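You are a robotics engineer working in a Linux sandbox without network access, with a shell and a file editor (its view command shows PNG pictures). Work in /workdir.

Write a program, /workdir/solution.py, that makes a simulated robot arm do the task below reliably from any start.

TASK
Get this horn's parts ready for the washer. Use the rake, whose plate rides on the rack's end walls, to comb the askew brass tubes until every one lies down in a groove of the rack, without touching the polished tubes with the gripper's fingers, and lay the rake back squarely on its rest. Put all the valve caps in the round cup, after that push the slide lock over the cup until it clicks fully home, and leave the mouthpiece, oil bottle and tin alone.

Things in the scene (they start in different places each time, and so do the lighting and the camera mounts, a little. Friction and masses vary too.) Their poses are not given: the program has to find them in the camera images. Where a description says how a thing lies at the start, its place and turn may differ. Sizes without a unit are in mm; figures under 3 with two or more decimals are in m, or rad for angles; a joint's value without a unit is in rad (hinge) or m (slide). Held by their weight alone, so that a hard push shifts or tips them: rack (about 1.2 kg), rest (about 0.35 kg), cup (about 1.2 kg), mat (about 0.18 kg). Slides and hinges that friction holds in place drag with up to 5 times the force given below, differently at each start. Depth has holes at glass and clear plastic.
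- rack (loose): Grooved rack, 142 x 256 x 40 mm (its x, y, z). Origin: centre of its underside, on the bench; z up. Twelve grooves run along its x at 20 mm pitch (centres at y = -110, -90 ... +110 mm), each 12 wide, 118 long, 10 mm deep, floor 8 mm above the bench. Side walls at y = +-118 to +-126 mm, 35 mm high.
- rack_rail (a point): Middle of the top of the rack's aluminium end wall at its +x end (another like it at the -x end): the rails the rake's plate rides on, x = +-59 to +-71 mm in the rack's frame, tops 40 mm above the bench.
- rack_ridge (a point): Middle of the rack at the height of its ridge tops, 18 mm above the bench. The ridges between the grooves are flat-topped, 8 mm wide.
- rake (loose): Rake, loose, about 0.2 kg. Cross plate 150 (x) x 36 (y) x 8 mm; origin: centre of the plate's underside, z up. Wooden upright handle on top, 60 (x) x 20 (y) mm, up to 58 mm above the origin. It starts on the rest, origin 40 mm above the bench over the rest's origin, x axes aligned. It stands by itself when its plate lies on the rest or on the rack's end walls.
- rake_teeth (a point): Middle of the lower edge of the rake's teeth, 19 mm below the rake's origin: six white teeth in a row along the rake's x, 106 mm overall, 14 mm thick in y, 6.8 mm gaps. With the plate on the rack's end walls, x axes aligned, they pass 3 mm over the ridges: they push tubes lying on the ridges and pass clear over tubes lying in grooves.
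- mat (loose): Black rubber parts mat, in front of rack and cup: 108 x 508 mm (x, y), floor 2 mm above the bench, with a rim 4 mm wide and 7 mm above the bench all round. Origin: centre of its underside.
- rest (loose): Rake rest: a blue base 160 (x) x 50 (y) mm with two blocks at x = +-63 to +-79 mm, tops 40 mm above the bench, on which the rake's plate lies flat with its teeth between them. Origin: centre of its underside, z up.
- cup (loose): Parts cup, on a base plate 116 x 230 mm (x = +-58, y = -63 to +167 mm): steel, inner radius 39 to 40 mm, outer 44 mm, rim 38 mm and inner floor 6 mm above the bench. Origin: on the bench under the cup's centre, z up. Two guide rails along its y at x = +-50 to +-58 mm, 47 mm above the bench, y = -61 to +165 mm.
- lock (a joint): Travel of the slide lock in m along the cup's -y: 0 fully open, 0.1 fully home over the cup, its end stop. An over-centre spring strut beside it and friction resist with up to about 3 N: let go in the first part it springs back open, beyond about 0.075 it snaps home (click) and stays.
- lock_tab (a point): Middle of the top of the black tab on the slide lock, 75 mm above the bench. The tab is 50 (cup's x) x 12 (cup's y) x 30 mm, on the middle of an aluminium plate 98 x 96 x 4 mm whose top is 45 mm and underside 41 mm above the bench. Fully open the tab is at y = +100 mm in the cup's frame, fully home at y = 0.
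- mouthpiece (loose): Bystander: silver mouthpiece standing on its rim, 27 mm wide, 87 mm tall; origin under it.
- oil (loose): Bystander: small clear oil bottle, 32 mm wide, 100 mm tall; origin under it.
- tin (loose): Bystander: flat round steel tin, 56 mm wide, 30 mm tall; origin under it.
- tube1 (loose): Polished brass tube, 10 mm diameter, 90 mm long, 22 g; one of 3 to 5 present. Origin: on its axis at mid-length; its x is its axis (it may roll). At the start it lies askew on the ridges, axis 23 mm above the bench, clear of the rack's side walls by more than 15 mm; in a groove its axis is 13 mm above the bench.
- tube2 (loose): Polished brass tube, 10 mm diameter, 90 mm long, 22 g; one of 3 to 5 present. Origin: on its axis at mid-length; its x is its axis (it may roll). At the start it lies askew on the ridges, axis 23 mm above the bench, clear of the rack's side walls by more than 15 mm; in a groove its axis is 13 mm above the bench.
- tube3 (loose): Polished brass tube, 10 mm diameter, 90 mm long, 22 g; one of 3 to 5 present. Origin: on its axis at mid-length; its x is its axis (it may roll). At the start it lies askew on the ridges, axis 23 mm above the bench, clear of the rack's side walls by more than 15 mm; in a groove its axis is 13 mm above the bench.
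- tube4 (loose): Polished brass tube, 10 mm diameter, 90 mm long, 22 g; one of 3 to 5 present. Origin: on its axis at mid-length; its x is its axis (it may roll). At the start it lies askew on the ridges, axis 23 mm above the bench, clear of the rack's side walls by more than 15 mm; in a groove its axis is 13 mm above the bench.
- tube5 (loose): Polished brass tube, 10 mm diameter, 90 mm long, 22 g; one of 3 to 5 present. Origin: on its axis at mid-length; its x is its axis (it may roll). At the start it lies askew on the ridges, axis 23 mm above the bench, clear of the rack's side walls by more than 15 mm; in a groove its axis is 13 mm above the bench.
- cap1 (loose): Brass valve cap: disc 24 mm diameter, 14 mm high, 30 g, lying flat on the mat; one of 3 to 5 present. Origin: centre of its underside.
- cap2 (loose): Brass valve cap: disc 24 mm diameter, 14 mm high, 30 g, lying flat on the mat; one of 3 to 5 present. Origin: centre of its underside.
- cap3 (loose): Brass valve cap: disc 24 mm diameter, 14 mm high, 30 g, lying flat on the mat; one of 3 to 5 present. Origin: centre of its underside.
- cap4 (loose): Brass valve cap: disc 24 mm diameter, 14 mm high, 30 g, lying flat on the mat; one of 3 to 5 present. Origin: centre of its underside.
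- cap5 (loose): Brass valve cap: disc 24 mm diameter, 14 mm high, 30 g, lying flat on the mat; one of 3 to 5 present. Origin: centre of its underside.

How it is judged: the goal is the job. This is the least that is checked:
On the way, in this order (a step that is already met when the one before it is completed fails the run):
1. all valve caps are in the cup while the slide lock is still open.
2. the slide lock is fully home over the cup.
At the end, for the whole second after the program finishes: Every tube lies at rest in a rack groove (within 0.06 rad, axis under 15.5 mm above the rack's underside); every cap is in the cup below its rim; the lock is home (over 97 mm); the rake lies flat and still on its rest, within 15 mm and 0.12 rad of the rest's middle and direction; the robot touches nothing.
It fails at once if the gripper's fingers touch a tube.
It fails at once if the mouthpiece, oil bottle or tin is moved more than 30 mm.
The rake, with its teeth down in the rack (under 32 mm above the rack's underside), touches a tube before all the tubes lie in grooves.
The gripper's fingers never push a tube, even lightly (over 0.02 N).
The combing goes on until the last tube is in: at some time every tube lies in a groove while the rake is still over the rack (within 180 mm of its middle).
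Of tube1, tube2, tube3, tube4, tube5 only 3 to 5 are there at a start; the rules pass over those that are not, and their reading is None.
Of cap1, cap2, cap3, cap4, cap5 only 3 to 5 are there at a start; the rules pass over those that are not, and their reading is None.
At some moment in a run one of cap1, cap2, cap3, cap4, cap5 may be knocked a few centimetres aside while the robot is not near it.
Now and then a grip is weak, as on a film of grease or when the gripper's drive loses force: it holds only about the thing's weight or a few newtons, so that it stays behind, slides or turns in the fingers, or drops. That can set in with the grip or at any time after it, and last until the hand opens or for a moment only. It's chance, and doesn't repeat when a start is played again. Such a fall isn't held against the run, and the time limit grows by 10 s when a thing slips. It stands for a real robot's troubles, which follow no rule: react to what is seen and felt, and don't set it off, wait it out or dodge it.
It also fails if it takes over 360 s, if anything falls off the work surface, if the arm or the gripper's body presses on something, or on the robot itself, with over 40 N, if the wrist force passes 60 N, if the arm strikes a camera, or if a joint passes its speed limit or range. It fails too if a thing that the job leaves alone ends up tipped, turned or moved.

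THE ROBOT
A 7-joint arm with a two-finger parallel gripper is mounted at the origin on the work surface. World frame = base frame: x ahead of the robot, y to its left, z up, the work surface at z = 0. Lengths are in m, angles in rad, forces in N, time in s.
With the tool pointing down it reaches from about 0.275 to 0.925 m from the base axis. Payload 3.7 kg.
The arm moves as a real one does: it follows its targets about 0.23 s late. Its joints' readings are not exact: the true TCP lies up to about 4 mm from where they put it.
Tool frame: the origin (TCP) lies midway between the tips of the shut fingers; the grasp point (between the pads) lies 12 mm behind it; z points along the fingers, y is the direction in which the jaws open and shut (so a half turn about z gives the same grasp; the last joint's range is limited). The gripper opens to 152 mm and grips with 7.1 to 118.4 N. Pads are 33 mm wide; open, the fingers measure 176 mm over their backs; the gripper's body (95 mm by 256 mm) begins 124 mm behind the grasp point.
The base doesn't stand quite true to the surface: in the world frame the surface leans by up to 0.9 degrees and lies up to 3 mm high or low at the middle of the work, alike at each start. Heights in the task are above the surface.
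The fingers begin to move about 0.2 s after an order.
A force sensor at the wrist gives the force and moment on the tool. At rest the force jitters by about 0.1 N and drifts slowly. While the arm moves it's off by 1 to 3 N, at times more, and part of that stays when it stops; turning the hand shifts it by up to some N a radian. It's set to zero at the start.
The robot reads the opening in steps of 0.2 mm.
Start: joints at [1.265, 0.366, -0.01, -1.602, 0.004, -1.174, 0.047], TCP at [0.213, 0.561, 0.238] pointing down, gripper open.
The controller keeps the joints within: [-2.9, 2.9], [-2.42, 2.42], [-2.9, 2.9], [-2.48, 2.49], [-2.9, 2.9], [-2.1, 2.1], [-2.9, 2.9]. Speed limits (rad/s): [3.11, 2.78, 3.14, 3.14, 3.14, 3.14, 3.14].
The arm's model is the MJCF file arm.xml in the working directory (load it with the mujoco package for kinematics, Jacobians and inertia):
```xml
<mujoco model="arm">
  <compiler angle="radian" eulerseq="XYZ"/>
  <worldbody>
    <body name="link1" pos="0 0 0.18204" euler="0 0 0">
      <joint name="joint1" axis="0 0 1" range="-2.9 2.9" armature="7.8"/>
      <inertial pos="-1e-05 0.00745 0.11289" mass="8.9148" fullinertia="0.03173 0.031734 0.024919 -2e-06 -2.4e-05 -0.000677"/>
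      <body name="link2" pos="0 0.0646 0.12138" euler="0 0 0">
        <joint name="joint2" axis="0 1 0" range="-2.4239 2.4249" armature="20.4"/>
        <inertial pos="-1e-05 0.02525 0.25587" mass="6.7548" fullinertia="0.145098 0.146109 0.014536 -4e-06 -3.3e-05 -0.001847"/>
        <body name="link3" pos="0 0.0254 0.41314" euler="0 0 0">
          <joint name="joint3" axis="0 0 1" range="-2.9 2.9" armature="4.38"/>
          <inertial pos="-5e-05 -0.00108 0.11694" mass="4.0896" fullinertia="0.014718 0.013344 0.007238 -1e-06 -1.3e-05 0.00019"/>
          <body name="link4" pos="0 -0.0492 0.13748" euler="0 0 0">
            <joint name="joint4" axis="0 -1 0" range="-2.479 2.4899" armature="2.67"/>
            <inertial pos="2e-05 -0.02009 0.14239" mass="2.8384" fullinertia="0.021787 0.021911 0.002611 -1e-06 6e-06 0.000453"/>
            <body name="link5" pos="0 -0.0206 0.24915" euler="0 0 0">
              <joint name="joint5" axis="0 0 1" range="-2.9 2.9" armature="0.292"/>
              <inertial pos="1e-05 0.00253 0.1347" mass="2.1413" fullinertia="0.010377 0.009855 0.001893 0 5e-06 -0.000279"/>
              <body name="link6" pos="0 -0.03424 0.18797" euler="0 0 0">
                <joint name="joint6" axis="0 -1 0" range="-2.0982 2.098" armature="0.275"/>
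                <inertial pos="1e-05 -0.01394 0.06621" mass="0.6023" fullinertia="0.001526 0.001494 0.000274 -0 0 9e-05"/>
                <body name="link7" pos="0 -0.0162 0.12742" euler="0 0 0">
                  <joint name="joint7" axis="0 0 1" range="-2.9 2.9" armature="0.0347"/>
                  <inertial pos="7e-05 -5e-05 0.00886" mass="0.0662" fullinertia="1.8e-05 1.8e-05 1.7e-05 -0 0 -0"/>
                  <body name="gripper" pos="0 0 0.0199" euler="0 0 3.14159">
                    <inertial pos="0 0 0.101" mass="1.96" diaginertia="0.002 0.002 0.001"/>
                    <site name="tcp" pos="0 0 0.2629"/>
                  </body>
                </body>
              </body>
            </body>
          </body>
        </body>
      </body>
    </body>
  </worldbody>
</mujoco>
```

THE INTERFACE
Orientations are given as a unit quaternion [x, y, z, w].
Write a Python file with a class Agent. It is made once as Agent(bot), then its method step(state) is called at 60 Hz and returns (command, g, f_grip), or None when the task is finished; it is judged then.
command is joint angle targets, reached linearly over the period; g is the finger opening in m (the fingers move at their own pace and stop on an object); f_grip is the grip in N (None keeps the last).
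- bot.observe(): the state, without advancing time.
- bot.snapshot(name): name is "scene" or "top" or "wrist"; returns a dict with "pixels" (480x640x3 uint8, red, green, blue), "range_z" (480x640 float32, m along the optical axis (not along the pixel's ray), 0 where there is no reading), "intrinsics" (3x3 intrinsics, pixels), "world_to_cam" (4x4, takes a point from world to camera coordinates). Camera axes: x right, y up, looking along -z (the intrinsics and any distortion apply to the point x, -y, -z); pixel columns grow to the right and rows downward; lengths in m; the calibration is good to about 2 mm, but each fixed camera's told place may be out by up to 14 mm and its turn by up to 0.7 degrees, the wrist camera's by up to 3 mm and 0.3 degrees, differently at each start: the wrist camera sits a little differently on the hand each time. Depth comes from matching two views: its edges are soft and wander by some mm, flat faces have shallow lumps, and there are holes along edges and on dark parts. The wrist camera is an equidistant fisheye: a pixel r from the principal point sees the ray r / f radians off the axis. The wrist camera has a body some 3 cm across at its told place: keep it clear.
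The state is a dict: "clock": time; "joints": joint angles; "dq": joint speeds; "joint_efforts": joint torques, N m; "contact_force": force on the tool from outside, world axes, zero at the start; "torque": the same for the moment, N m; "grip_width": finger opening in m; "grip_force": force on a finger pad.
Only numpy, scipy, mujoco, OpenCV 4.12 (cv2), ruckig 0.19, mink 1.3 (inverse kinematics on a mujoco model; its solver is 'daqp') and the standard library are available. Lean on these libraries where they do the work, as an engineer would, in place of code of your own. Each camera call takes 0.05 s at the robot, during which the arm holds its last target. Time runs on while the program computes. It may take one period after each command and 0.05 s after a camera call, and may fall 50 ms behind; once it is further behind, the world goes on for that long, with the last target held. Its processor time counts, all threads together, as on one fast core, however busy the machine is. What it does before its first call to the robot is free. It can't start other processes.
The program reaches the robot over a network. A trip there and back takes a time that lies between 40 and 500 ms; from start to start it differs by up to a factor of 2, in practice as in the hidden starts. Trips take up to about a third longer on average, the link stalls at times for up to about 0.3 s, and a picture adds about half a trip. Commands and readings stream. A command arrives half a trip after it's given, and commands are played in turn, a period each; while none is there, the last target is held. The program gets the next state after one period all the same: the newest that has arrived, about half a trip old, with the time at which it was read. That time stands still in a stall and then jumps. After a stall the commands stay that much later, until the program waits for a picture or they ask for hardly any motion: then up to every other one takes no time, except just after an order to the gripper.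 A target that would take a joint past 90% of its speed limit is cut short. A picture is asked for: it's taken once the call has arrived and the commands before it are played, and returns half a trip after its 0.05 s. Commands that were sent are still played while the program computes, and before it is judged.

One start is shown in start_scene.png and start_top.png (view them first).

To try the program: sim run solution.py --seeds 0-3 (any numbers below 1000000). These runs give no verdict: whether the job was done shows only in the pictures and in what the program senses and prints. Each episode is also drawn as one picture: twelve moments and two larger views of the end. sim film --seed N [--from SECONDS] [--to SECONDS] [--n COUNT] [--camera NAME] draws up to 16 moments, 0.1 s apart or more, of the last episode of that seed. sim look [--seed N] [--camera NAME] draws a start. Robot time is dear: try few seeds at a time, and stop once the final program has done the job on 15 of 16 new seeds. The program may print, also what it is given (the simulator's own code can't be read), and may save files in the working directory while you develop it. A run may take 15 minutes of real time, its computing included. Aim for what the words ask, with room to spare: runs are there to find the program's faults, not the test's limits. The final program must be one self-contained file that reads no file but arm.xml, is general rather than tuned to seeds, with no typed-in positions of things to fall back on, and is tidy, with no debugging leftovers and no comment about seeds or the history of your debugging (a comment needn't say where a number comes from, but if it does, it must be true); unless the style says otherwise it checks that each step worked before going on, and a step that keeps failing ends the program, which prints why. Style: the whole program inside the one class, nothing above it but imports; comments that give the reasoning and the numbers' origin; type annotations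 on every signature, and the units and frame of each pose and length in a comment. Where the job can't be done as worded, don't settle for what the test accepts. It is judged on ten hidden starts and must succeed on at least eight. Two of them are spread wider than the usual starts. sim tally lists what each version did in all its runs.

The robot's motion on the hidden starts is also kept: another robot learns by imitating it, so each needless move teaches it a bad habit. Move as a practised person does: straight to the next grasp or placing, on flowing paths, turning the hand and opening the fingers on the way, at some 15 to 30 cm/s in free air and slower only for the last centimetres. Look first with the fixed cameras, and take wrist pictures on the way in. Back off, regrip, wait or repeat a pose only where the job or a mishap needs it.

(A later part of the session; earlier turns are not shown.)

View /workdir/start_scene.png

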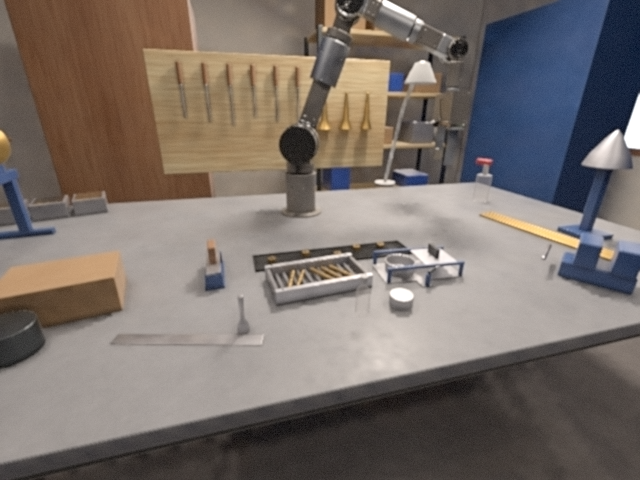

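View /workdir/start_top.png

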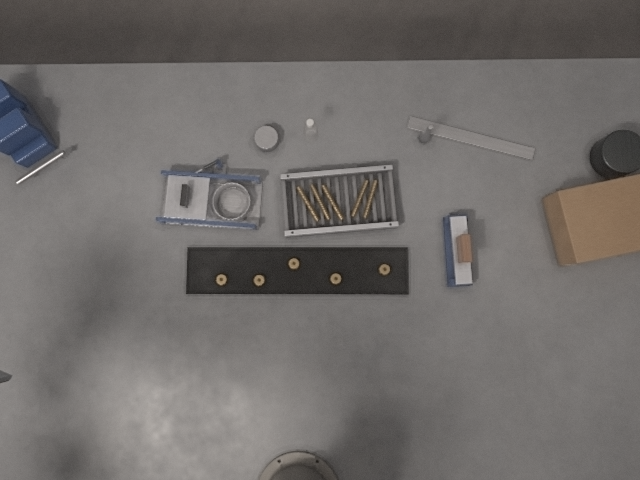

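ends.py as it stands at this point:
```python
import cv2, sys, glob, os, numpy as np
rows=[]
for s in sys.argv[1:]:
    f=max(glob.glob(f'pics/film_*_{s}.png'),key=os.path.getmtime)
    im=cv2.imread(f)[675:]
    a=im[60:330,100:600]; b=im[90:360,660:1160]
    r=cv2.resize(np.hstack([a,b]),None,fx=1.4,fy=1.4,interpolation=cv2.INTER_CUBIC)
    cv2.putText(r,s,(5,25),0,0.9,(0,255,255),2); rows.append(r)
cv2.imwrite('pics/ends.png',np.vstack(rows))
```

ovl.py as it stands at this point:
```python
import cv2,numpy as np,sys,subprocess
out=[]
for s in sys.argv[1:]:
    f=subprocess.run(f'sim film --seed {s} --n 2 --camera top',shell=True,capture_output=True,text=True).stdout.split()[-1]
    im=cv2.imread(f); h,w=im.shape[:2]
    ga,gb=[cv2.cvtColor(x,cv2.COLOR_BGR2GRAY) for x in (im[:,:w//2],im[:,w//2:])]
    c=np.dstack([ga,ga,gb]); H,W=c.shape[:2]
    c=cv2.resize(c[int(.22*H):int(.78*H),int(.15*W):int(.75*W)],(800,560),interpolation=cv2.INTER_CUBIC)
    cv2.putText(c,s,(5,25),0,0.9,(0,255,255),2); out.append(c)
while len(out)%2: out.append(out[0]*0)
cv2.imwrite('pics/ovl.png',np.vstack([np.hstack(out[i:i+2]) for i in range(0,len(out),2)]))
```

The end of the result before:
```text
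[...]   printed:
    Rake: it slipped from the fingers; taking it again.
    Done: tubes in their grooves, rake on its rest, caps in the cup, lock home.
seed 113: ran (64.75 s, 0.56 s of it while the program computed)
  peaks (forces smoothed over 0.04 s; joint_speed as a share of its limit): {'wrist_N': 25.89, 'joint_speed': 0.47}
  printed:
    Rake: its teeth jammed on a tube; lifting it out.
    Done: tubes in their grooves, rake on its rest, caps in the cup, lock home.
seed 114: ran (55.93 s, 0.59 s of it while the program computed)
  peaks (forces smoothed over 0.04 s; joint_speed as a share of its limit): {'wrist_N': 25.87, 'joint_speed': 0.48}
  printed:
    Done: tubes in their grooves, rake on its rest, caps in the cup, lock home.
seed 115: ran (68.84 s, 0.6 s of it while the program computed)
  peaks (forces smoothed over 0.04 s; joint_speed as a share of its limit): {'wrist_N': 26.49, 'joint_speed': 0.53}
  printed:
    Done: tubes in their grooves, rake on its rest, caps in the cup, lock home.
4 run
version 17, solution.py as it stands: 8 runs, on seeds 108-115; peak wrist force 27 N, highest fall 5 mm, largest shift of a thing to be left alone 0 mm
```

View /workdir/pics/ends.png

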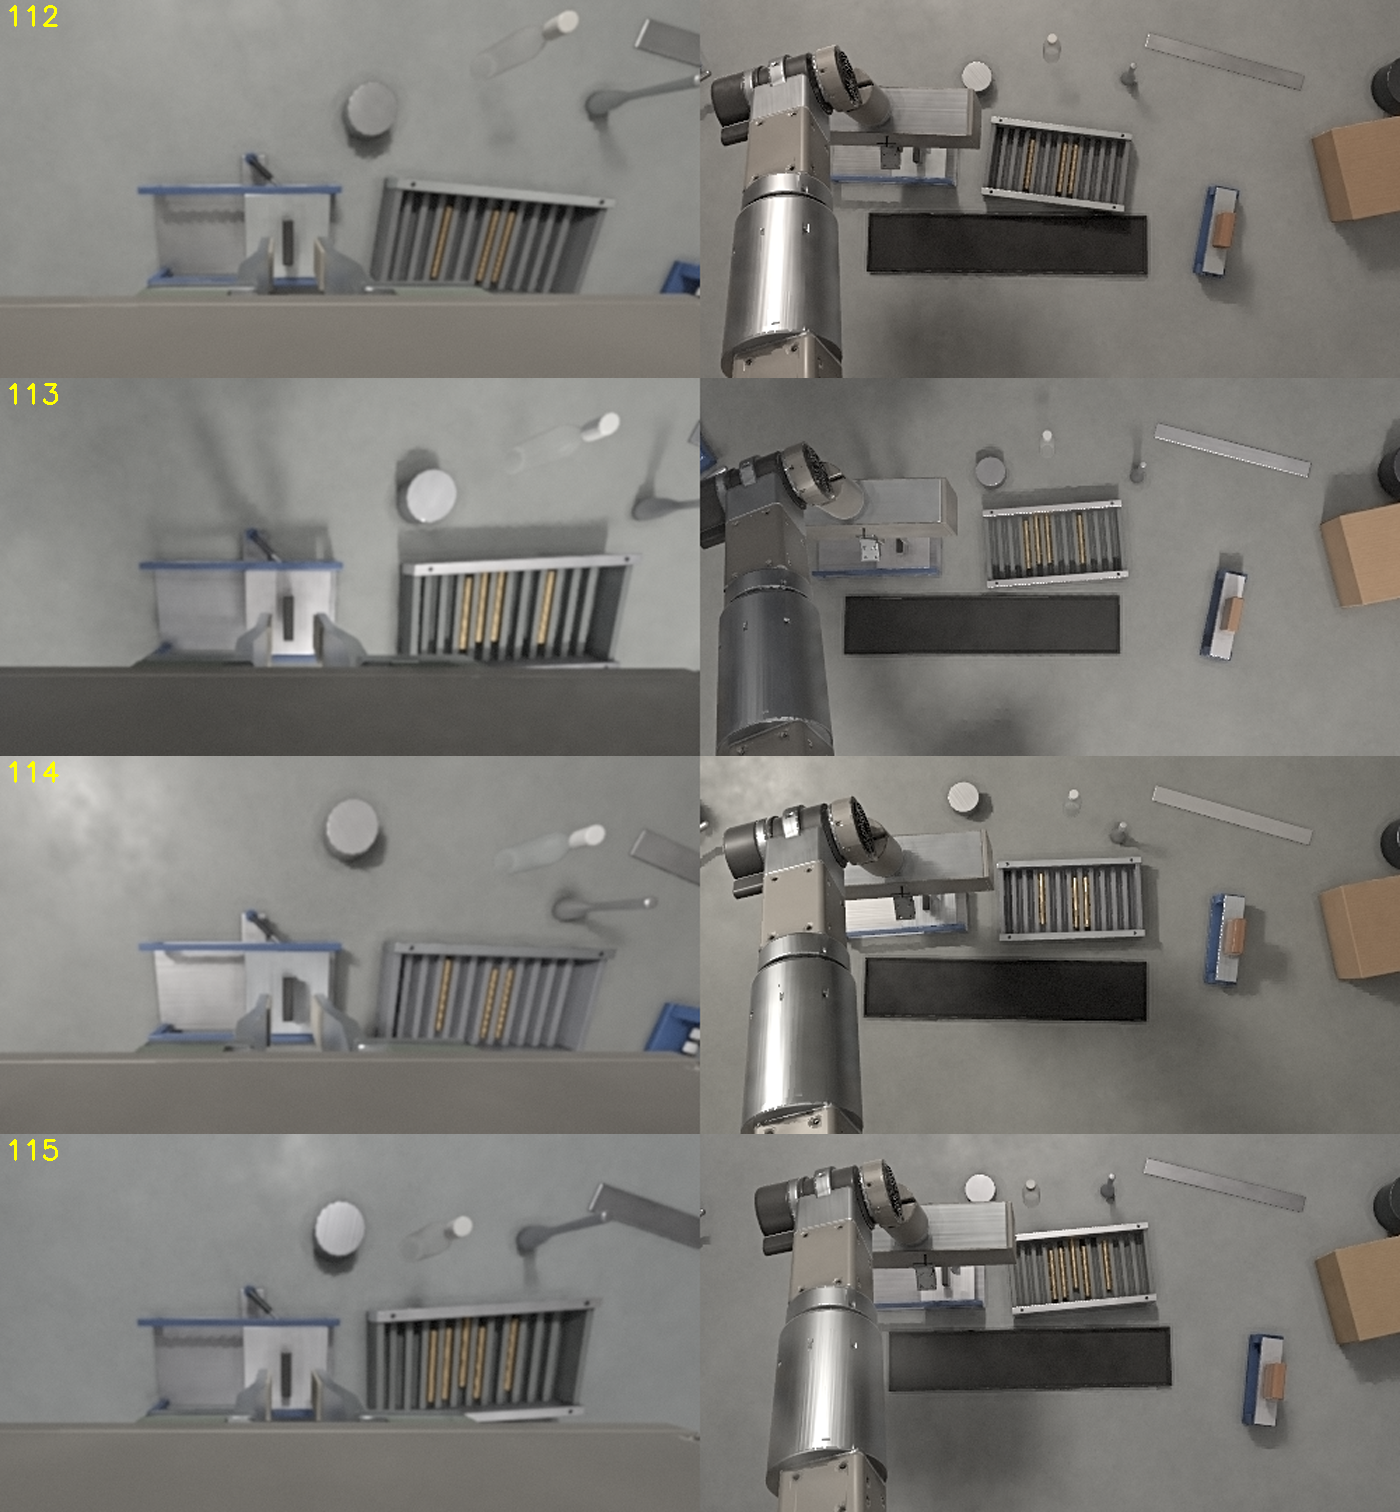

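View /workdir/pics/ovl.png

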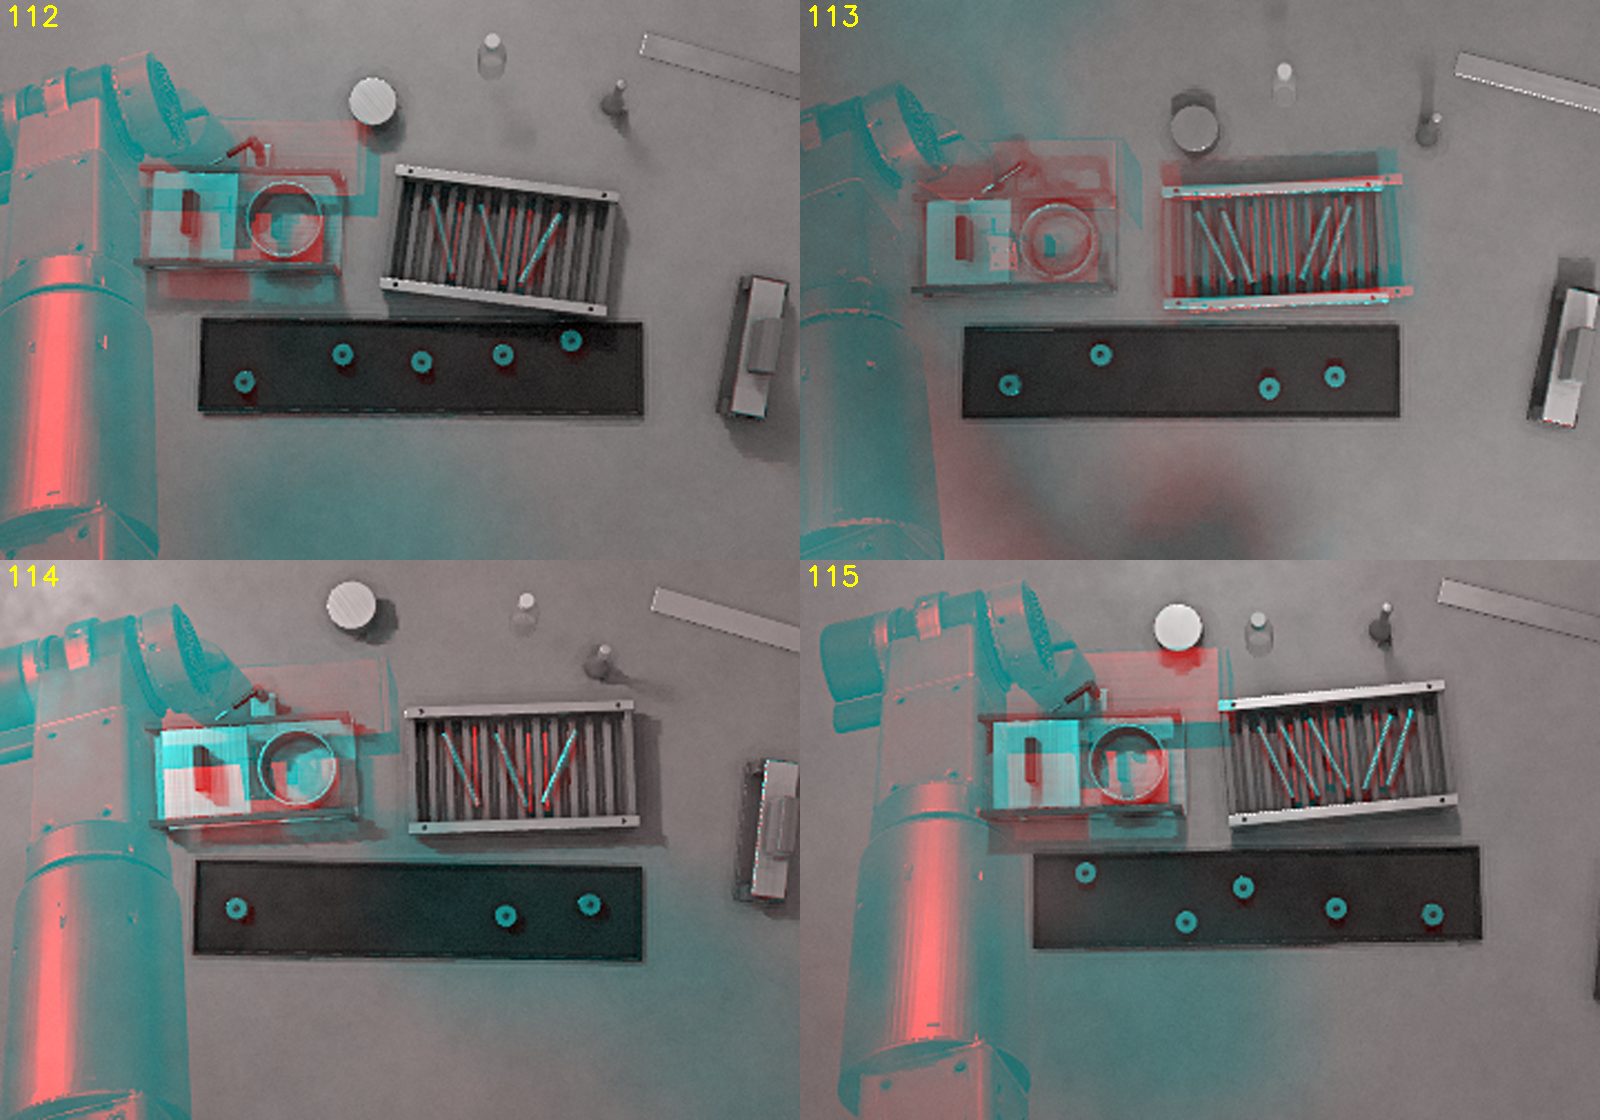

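```bash
cd /workdir && sim run solution.py --seeds 116-119 | grep -v drawn; python ends.py 116 117 118 119; python ovl.py 116 117 118 119; sim tally | tail -1
```

View /workdir/pics/ends.png

View /workdir/pics/ovl.png

```text
seed 116: ran (63.29 s, 0.67 s of it while the program computed)
  peaks (forces smoothed over 0.04 s; joint_speed as a share of its limit): {'wrist_N': 25.13, 'joint_speed': 0.55}
  printed:
    Done: tubes in their grooves, rake on its rest, caps in the cup, lock home.
seed 117: ran (69.23 s, 0.64 s of it while the program computed)
  peaks (forces smoothed over 0.04 s; joint_speed as a share of its limit): {'wrist_N': 24.98, 'joint_speed': 0.47}
  printed:
    Rake: it slipped from the fingers; taking it again.
    Done: tubes in their grooves, rake on its rest, caps in the cup, lock home.
seed 118: ran (58.77 s, 0.54 s of it while the program computed)
  peaks (forces smoothed over 0.04 s; joint_speed as a share of its limit): {'wrist_N': 25.47, 'joint_speed': 0.52}
  printed:
    Cap: it slipped from the fingers; looking for it.
    Done: tubes in their grooves, rake on its rest, caps in the cup, lock home.
seed 119: ran (53.46 s, 0.68 s of it while the program computed)
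  peaks (forces smoothed over 0.04 s; joint_speed as a share of its limit): {'wrist_N': 23.67, 'joint_speed': 0.47}
  printed:
    Done: tubes in their grooves, rake on its rest, caps in the cup, lock home.
4 run
version 17, solution.py as it stands: 12 runs, on seeds 108-119; peak wrist force 27 N, highest fall 5 mm, largest shift of a thing to be left alone 3 mm
```

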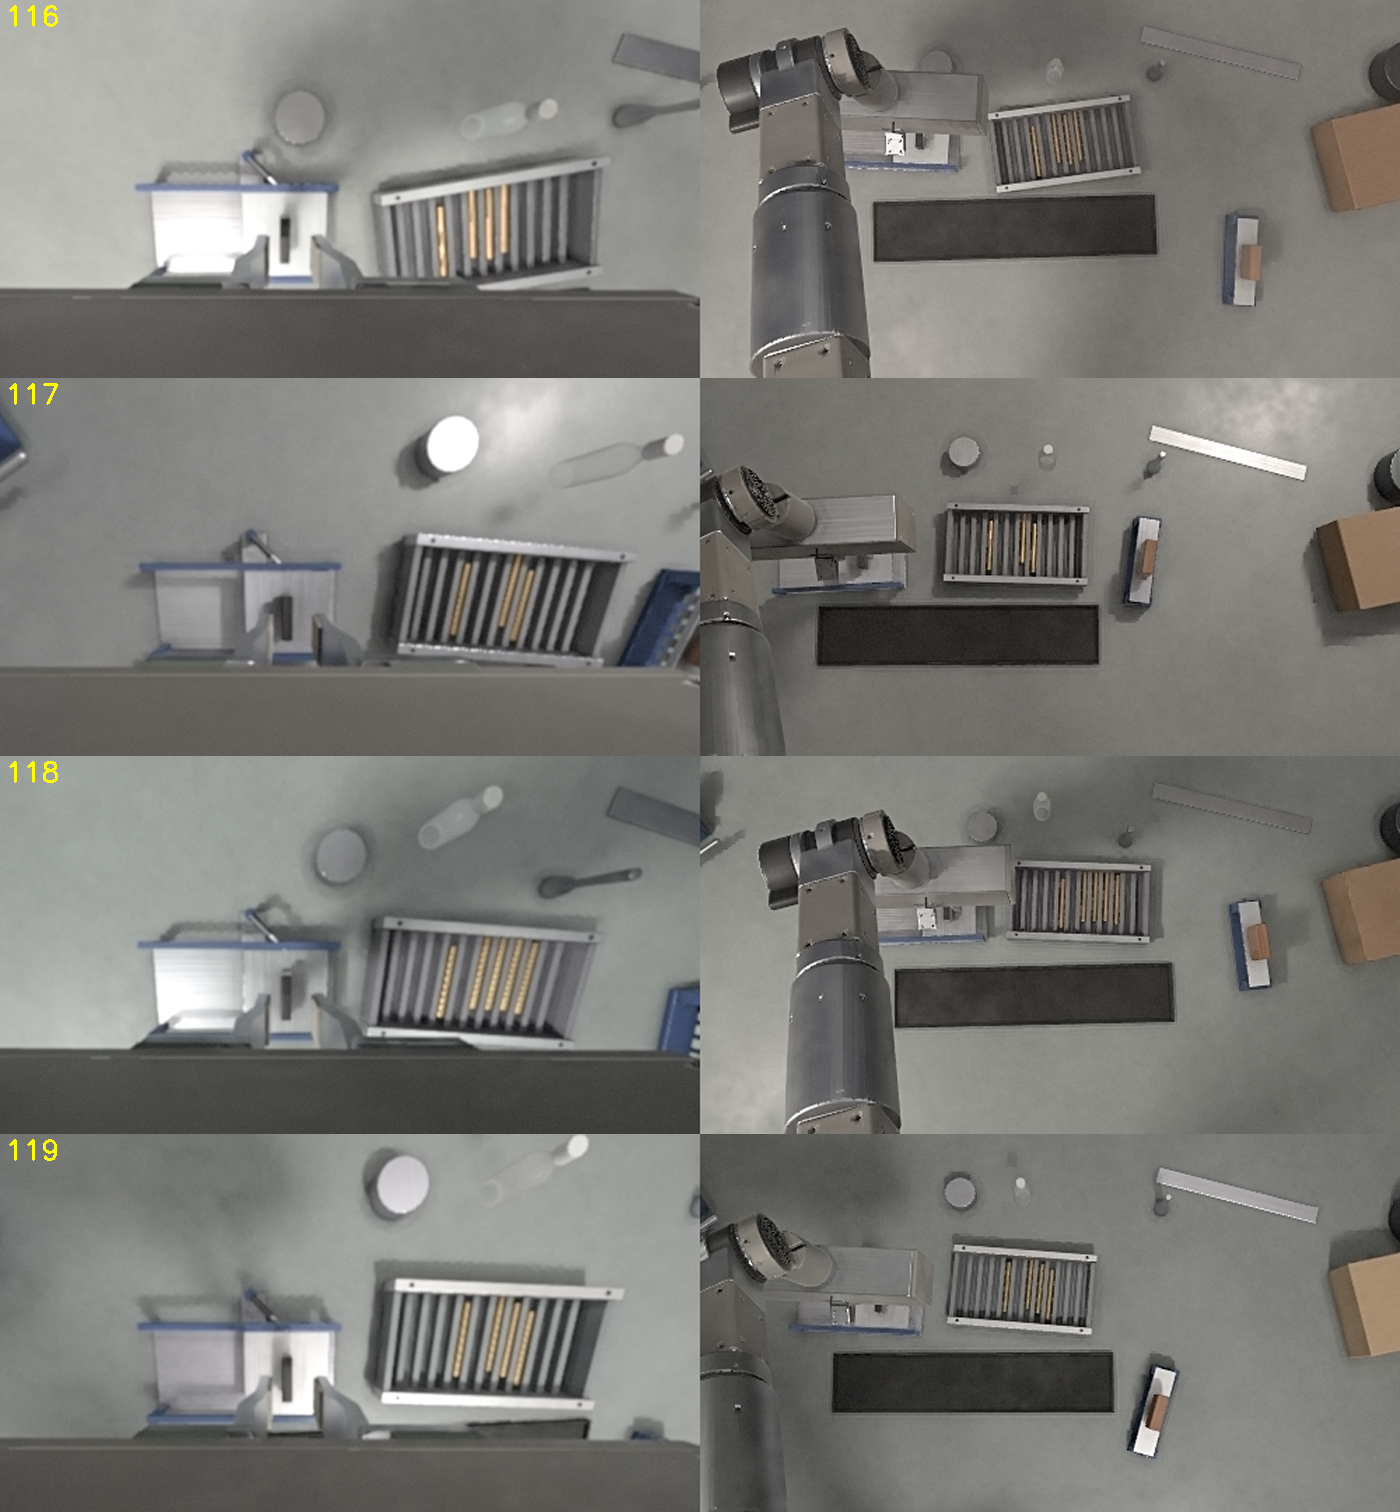

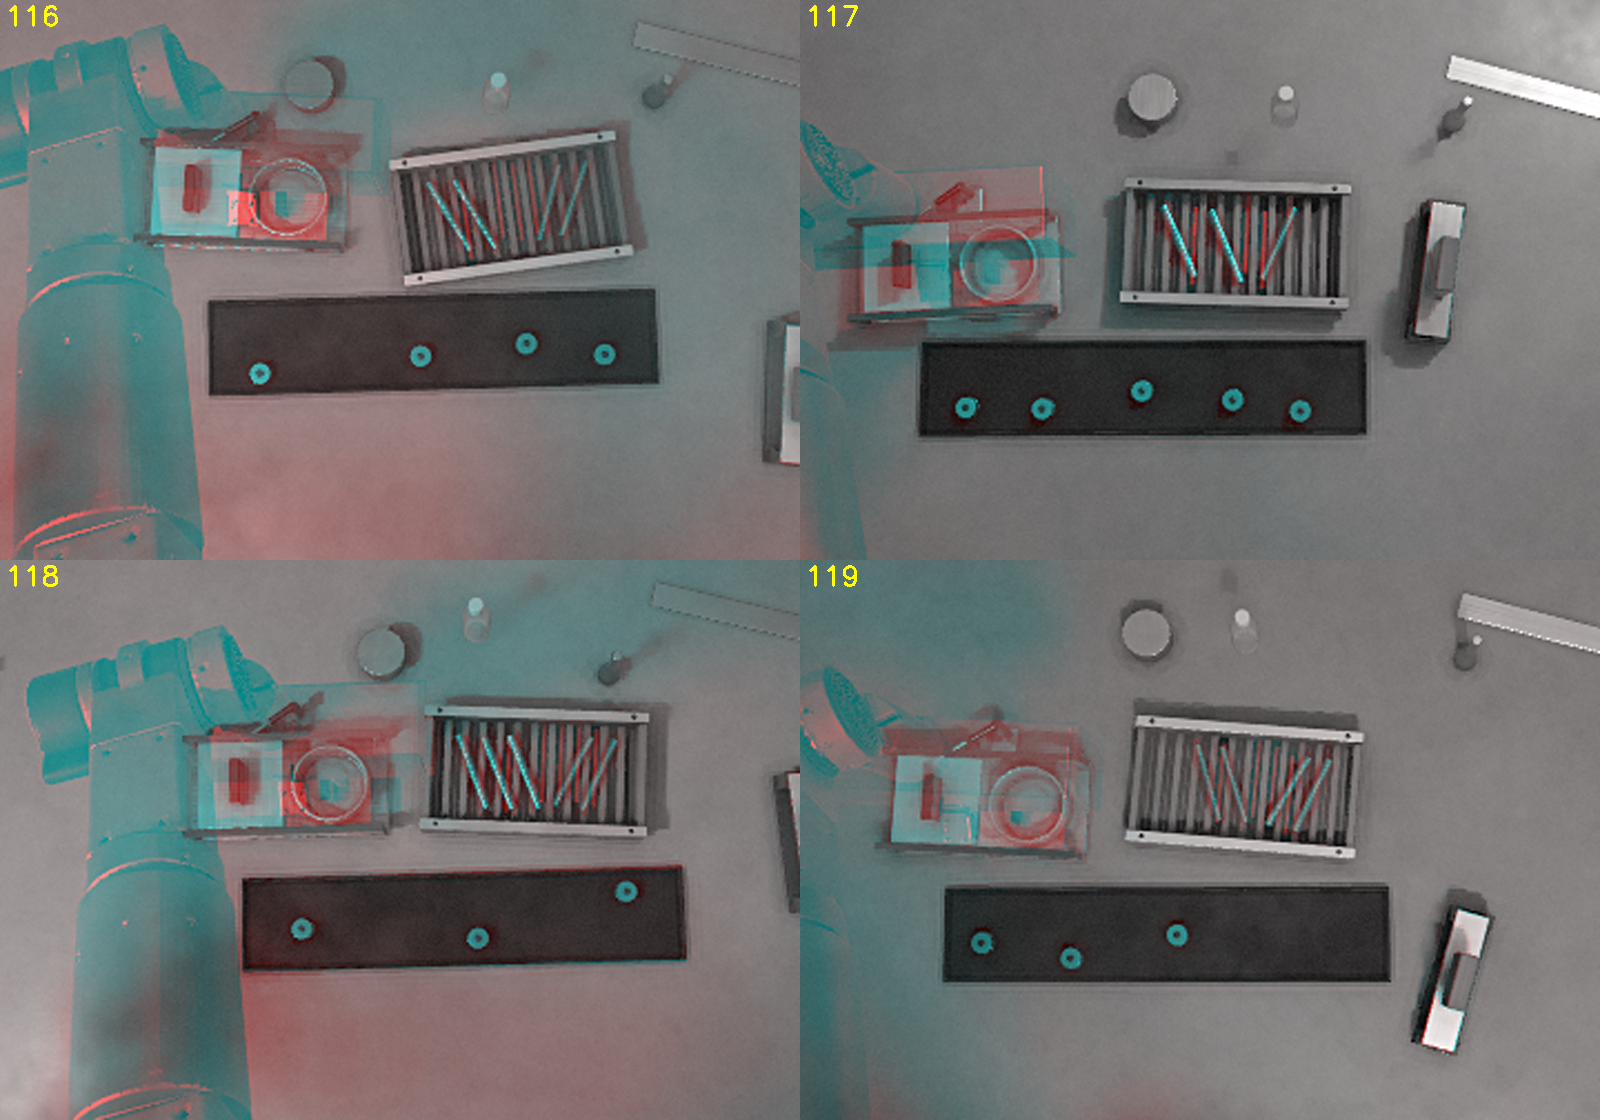

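```bash
cd /workdir && sim run solution.py --seeds 120-123 | grep -v drawn; python ends.py 120 121 122 123; python ovl.py 120 121 122 123; sim tally | tail -4
```

View /workdir/pics/ends.png

View /workdir/pics/ovl.png

```text
seed 120: ran (70.86 s, 0.61 s of it while the program computed)
  peaks (forces smoothed over 0.04 s; joint_speed as a share of its limit): {'wrist_N': 22.63, 'joint_speed': 0.53}
  printed:
    Done: tubes in their grooves, rake on its rest, caps in the cup, lock home.
seed 121: ran (61.63 s, 0.57 s of it while the program computed)
  peaks (forces smoothed over 0.04 s; joint_speed as a share of its limit): {'wrist_N': 22.85, 'joint_speed': 0.47}
  printed:
    Done: tubes in their grooves, rake on its rest, caps in the cup, lock home.
seed 122: ran (59.51 s, 0.77 s of it while the program computed)
  peaks (forces smoothed over 0.04 s; joint_speed as a share of its limit): {'wrist_N': 24.62, 'joint_speed': 0.49}
  printed:
    Done: tubes in their grooves, rake on its rest, caps in the cup, lock home.
seed 123: ran (62.6 s, 0.62 s of it while the program computed)
  peaks (forces smoothed over 0.04 s; joint_speed as a share of its limit): {'wrist_N': 24.83, 'joint_speed': 0.47}
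  printed:
    Done: tubes in their grooves, rake on its rest, caps in the cup, lock home.
4 run
version 14, solution.py: 8 runs, on seeds 100-107; peak wrist force 27 N, highest fall 8 mm, largest shift of a thing to be left alone 3 mm
version 15, dev.py: 1 runs, on seeds 106; peak wrist force 27 N, highest fall 5 mm, largest shift of a thing to be left alone 0 mm
version 16, dev.py: 2 runs, on seeds 106; peak wrist force 22 N, highest fall 4 mm, largest shift of a thing to be left alone 0 mm
version 17, solution.py as it stands: 16 runs, on seeds 108-123; peak wrist force 27 N, highest fall 5 mm, largest shift of a thing to be left alone 3 mm
```

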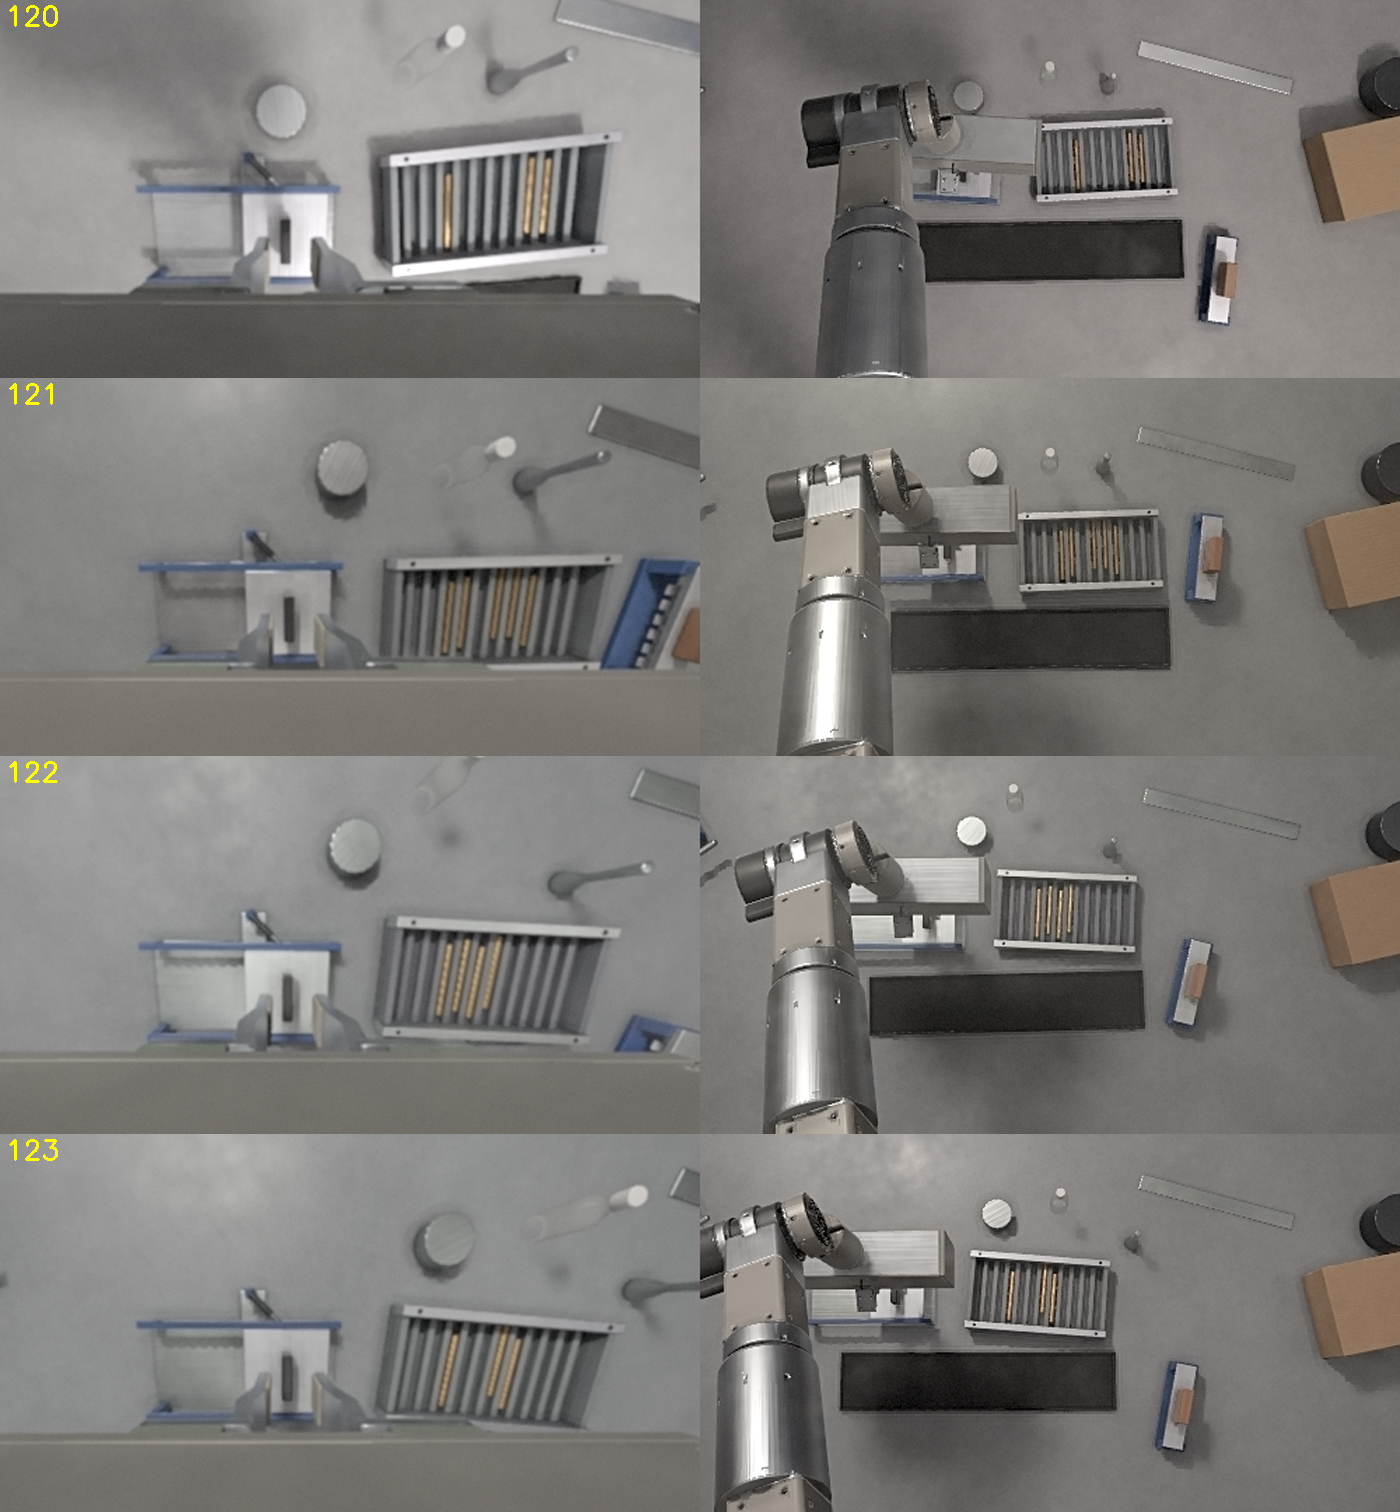

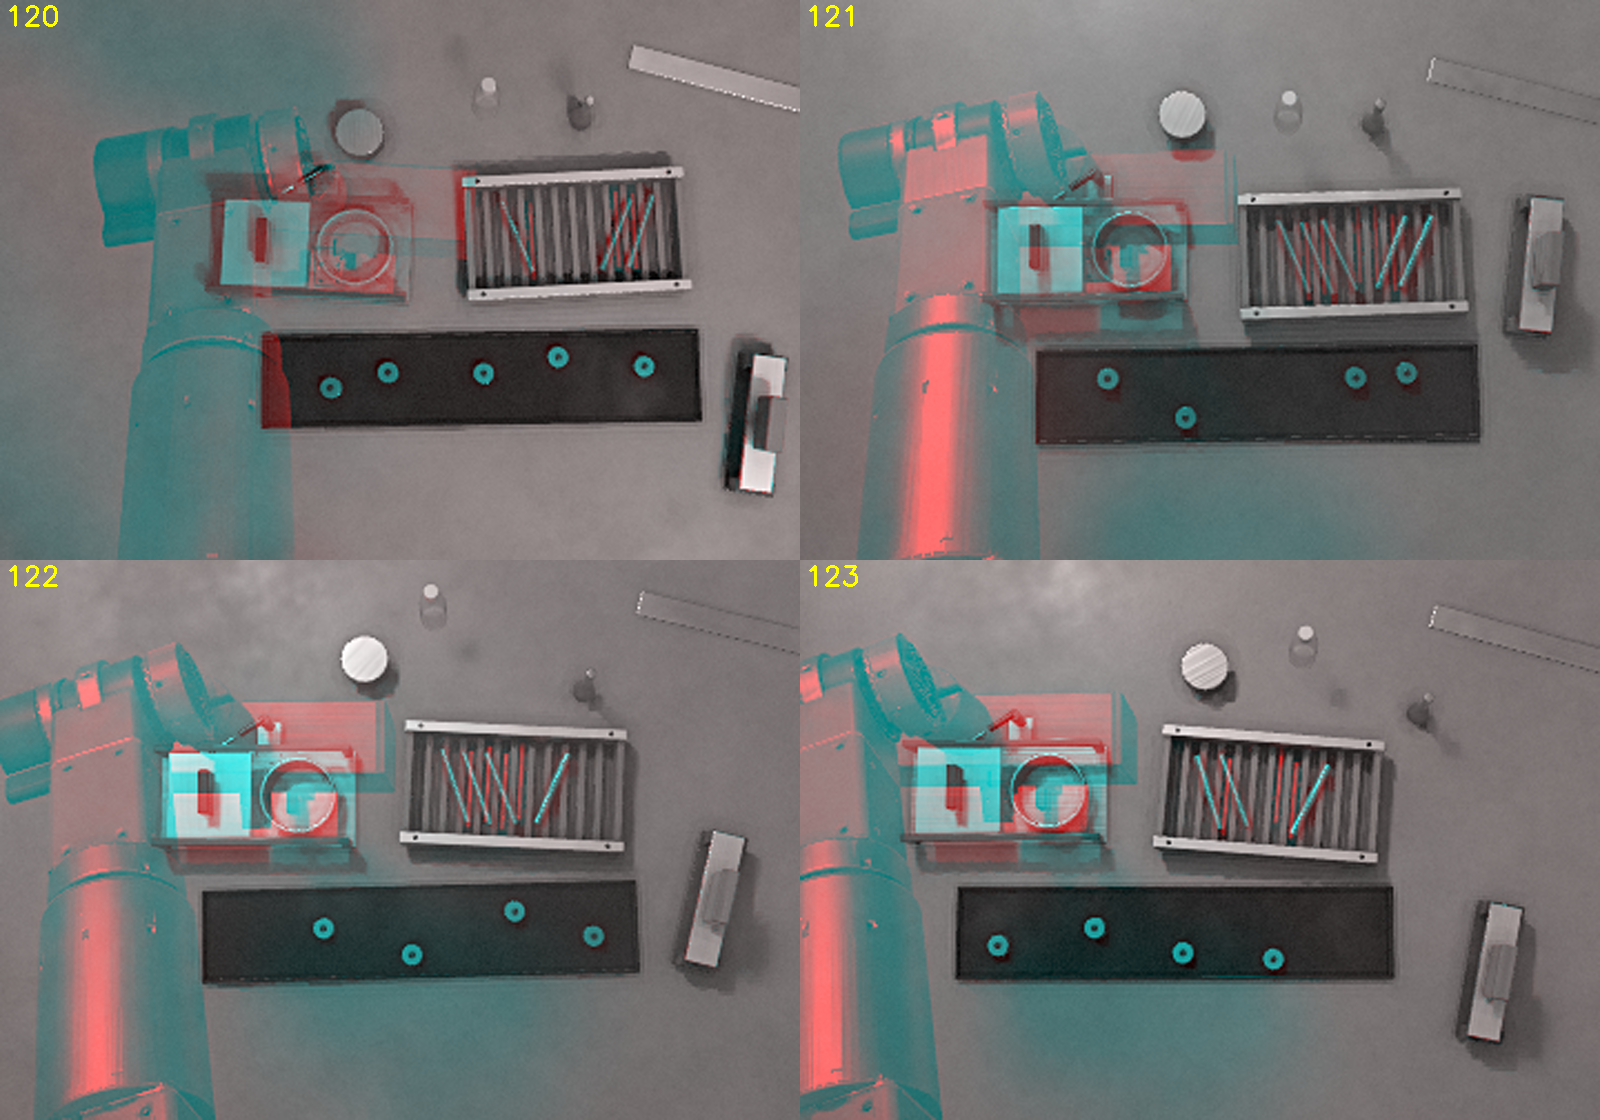

